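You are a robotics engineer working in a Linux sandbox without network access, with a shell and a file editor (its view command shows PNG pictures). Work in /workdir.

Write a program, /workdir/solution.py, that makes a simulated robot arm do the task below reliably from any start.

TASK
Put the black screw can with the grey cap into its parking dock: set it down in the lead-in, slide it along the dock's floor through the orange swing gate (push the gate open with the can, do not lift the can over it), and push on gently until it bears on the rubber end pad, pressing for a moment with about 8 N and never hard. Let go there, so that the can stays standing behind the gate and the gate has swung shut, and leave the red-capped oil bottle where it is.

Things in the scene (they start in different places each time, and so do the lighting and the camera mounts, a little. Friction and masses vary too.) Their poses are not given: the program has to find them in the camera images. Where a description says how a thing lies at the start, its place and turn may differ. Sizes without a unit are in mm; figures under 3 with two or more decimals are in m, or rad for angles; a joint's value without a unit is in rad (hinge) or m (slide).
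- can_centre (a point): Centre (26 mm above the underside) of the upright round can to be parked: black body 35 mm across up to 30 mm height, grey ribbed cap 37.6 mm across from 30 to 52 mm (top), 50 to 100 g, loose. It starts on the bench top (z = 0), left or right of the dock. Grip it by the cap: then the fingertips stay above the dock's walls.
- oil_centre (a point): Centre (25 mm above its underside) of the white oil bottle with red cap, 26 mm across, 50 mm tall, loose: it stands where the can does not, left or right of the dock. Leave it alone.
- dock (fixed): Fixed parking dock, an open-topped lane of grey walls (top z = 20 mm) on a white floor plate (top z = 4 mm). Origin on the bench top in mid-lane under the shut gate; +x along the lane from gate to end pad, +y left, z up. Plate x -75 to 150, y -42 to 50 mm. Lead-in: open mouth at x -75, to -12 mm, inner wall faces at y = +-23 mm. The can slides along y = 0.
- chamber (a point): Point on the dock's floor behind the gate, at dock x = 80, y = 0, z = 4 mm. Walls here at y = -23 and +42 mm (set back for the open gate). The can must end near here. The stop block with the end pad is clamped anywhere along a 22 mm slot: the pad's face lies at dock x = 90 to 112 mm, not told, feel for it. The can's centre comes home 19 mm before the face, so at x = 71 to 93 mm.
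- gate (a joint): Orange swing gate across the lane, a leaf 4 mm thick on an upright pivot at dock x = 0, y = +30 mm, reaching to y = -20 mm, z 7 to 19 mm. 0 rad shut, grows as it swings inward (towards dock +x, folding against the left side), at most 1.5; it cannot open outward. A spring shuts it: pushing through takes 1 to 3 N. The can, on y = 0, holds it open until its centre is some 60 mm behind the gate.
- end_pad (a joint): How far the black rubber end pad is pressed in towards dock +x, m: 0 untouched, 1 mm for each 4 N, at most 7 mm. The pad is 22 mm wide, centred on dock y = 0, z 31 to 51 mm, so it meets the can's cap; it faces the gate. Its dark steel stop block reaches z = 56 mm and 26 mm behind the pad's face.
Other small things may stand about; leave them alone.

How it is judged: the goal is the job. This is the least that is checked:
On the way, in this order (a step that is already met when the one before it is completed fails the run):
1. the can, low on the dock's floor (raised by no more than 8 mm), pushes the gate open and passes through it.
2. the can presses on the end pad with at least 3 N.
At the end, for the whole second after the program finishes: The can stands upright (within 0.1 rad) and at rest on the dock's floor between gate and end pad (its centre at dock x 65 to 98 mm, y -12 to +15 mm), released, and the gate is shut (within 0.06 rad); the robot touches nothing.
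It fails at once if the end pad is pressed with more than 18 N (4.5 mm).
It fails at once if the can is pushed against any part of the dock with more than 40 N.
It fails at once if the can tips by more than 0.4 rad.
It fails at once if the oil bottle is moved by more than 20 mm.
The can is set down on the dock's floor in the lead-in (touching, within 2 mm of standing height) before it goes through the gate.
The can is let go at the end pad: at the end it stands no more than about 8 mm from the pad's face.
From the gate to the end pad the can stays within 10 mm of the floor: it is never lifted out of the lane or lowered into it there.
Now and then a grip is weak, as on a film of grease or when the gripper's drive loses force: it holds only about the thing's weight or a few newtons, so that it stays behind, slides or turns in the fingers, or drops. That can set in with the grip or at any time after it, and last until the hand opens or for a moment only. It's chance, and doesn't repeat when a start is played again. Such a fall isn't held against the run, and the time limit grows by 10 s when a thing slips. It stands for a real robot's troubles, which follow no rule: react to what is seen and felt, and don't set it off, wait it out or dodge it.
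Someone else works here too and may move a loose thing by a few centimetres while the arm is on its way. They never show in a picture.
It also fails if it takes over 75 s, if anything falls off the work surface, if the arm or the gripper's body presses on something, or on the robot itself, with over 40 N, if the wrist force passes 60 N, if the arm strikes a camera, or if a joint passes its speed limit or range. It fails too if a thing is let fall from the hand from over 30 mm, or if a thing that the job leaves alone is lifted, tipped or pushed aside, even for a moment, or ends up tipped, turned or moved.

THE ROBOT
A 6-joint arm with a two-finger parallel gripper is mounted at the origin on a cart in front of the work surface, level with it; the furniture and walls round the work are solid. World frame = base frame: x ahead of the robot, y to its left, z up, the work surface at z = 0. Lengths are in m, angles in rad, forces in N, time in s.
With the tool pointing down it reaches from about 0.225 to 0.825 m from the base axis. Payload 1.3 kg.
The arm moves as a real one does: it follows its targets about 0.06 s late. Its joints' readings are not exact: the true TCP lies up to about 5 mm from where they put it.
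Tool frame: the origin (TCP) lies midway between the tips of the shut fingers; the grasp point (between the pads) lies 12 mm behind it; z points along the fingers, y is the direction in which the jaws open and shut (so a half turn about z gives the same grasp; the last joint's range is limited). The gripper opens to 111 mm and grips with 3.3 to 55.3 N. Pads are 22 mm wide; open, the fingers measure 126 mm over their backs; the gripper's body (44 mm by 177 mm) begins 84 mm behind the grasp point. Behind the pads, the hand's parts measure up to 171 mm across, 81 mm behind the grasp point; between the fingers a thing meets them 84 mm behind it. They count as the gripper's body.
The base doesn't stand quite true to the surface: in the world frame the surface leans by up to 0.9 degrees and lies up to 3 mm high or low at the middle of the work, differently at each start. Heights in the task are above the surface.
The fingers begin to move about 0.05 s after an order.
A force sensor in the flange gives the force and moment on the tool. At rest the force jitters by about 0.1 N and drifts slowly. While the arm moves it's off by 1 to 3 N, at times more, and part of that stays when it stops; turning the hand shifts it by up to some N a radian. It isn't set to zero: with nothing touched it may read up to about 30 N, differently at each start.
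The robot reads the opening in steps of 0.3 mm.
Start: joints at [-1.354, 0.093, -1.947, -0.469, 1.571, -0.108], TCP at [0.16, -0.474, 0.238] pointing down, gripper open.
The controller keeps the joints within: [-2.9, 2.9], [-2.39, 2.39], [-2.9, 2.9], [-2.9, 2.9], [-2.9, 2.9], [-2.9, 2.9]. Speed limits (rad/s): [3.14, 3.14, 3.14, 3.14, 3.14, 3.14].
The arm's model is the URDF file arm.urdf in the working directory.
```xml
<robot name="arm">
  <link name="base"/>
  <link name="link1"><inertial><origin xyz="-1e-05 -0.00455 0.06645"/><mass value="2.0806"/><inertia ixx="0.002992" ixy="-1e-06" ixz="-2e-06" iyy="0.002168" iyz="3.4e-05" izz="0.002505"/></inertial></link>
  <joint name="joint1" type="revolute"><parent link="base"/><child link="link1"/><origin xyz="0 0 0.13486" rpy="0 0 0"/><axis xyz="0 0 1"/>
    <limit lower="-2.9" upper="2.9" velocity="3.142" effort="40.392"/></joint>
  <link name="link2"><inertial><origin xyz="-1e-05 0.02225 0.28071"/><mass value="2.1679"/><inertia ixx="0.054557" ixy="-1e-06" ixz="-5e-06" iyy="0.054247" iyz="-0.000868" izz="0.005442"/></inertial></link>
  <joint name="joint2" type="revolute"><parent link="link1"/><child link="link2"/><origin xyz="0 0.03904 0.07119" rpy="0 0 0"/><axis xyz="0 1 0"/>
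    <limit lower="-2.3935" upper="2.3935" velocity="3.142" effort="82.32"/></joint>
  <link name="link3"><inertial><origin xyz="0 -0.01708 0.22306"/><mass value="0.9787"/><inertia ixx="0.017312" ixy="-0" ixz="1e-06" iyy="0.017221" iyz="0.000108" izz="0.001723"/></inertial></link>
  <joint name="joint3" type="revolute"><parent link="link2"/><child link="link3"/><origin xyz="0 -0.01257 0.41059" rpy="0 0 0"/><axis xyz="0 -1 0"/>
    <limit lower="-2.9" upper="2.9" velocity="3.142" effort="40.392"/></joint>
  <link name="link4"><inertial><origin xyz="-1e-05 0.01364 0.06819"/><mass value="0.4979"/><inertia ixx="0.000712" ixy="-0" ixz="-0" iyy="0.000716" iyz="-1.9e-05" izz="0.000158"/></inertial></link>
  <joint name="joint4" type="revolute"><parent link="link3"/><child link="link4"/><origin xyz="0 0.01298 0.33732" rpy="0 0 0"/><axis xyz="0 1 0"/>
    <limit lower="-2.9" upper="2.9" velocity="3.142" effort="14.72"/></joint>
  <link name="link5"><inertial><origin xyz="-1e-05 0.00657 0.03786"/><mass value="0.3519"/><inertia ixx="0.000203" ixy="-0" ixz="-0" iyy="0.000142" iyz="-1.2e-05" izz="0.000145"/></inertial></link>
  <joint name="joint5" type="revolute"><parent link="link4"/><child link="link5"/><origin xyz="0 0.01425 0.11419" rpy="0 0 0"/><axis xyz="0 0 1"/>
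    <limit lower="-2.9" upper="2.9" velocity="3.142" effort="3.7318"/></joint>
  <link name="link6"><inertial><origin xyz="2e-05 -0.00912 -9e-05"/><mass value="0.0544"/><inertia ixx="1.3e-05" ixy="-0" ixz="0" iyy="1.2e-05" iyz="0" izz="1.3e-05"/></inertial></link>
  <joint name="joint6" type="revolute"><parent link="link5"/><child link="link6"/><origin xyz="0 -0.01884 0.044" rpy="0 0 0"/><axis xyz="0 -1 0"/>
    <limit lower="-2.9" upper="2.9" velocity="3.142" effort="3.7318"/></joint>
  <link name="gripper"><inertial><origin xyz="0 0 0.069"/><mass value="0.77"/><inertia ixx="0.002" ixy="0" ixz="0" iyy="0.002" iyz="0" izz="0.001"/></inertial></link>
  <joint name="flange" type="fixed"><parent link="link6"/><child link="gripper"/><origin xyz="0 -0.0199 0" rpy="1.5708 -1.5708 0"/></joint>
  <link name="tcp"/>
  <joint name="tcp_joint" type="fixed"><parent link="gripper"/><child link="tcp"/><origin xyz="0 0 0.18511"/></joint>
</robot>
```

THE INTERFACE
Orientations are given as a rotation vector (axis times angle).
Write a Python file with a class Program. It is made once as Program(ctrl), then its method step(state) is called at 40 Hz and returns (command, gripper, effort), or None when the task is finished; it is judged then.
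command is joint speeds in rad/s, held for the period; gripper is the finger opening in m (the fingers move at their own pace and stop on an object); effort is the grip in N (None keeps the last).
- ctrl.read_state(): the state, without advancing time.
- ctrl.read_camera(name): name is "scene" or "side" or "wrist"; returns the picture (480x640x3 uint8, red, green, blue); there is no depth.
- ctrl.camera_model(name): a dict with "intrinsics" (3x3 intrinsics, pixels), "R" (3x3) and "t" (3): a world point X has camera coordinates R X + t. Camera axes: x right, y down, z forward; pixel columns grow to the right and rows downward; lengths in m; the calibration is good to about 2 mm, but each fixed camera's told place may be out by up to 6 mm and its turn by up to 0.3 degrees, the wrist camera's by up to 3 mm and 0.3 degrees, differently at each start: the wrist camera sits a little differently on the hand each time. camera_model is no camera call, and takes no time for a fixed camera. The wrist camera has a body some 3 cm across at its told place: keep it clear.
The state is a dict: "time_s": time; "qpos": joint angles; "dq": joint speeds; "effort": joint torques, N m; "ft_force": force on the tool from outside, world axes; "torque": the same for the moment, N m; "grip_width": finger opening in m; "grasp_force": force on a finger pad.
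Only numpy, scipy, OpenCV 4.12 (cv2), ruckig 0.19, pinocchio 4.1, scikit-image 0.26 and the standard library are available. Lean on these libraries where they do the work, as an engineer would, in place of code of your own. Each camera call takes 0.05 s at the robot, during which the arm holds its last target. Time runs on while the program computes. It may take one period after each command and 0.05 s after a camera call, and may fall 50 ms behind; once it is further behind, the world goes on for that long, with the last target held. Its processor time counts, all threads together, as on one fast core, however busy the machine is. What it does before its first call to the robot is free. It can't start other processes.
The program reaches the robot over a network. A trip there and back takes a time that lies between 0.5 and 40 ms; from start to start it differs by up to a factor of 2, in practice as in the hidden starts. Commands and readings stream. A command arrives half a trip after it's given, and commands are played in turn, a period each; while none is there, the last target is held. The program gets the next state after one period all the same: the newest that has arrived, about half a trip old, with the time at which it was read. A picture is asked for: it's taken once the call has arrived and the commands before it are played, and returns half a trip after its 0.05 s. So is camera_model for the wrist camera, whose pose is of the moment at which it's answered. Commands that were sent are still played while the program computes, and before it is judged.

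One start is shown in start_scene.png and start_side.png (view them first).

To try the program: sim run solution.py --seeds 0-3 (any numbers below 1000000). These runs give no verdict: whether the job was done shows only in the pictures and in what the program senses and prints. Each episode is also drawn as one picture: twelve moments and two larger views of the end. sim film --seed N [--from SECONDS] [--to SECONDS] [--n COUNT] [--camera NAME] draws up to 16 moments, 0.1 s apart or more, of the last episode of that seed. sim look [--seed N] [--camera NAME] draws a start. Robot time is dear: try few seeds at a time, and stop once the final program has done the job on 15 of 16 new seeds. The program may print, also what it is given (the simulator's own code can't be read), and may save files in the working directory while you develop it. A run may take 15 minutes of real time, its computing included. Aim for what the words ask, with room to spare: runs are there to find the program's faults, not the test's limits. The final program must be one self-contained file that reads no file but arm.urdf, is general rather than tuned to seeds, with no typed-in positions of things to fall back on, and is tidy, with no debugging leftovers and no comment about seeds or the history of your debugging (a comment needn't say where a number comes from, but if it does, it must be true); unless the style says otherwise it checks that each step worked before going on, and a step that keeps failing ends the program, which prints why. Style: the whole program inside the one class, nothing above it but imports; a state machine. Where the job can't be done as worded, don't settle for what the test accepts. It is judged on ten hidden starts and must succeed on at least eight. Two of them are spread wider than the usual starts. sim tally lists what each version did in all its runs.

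View /workdir/start_scene.png

View /workdir/start_side.png

```bash
cd /workdir; ls -la; sim --help; sim run --help; sim look --help; nproc; python --version
```

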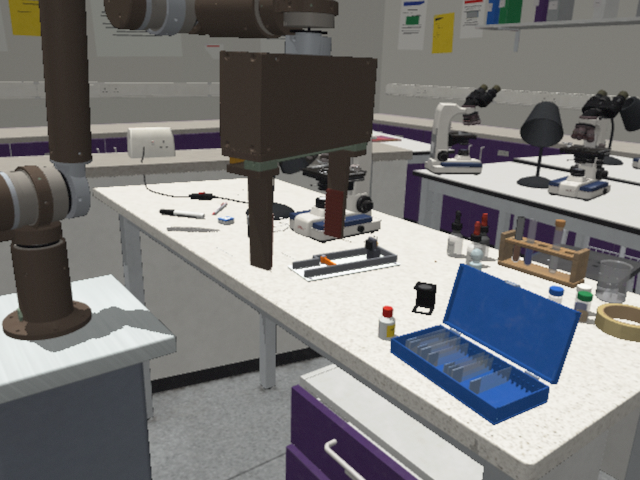

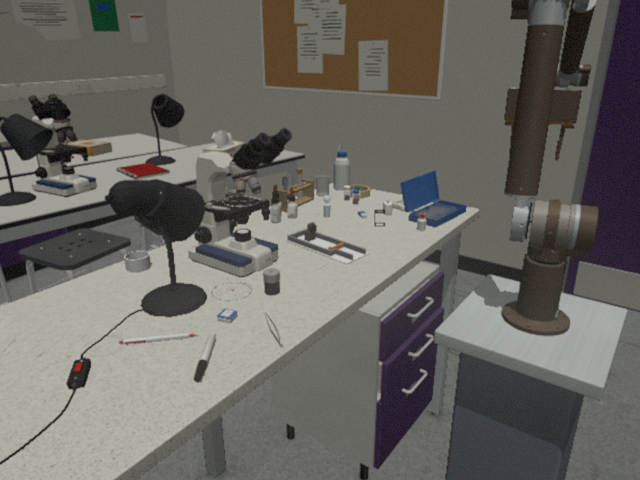

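```text
total 936
drwxr-xr-x  3 agent agent   4096 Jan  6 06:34 .
drwxr-xr-x 23 root  root    4096 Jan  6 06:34 ..
-rw-r--r--  1 agent agent   3042 Jan  1  1970 arm.urdf
drwxr-xr-x  2 agent agent   4096 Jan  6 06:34 pics
-rw-r--r--  1 agent agent 430542 Jan  1  1970 start_scene.png
-rw-r--r--  1 agent agent 505013 Jan  1  1970 start_side.png
usage: sim [-h] {run,look,film,tally} ...

positional arguments:
  {run,look,film,tally}

options:
  -h, --help            show this help message and exit
usage: sim run [-h] [--seeds SEEDS] [--film] program

positional arguments:
  program

options:
  -h, --help     show this help message and exit
  --seeds SEEDS
  --film
usage: sim look [-h] [--seed SEED] [--camera CAMERA]

options:
  -h, --help       show this help message and exit
  --seed SEED
  --camera CAMERA
4
Python 3.13.15
```

```bash
cd /workdir; for s in 1 2 3 4; do sim look --seed $s --camera side; sim look --seed $s --camera scene; done; sim look --seed 1 --camera wrist; ls pics; sim tally
```

```text
picture: /workdir/pics/look_1.png
picture: /workdir/pics/look_2.png
picture: /workdir/pics/look_3.png
picture: /workdir/pics/look_4.png
picture: /workdir/pics/look_5.png
picture: /workdir/pics/look_6.png
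picture: /workdir/pics/look_7.png
picture: /workdir/pics/look_8.png
picture: /workdir/pics/look_9.png
look_1.png
look_2.png
look_3.png
look_4.png
look_5.png
look_6.png
look_7.png
look_8.png
look_9.png
no runs yet
```

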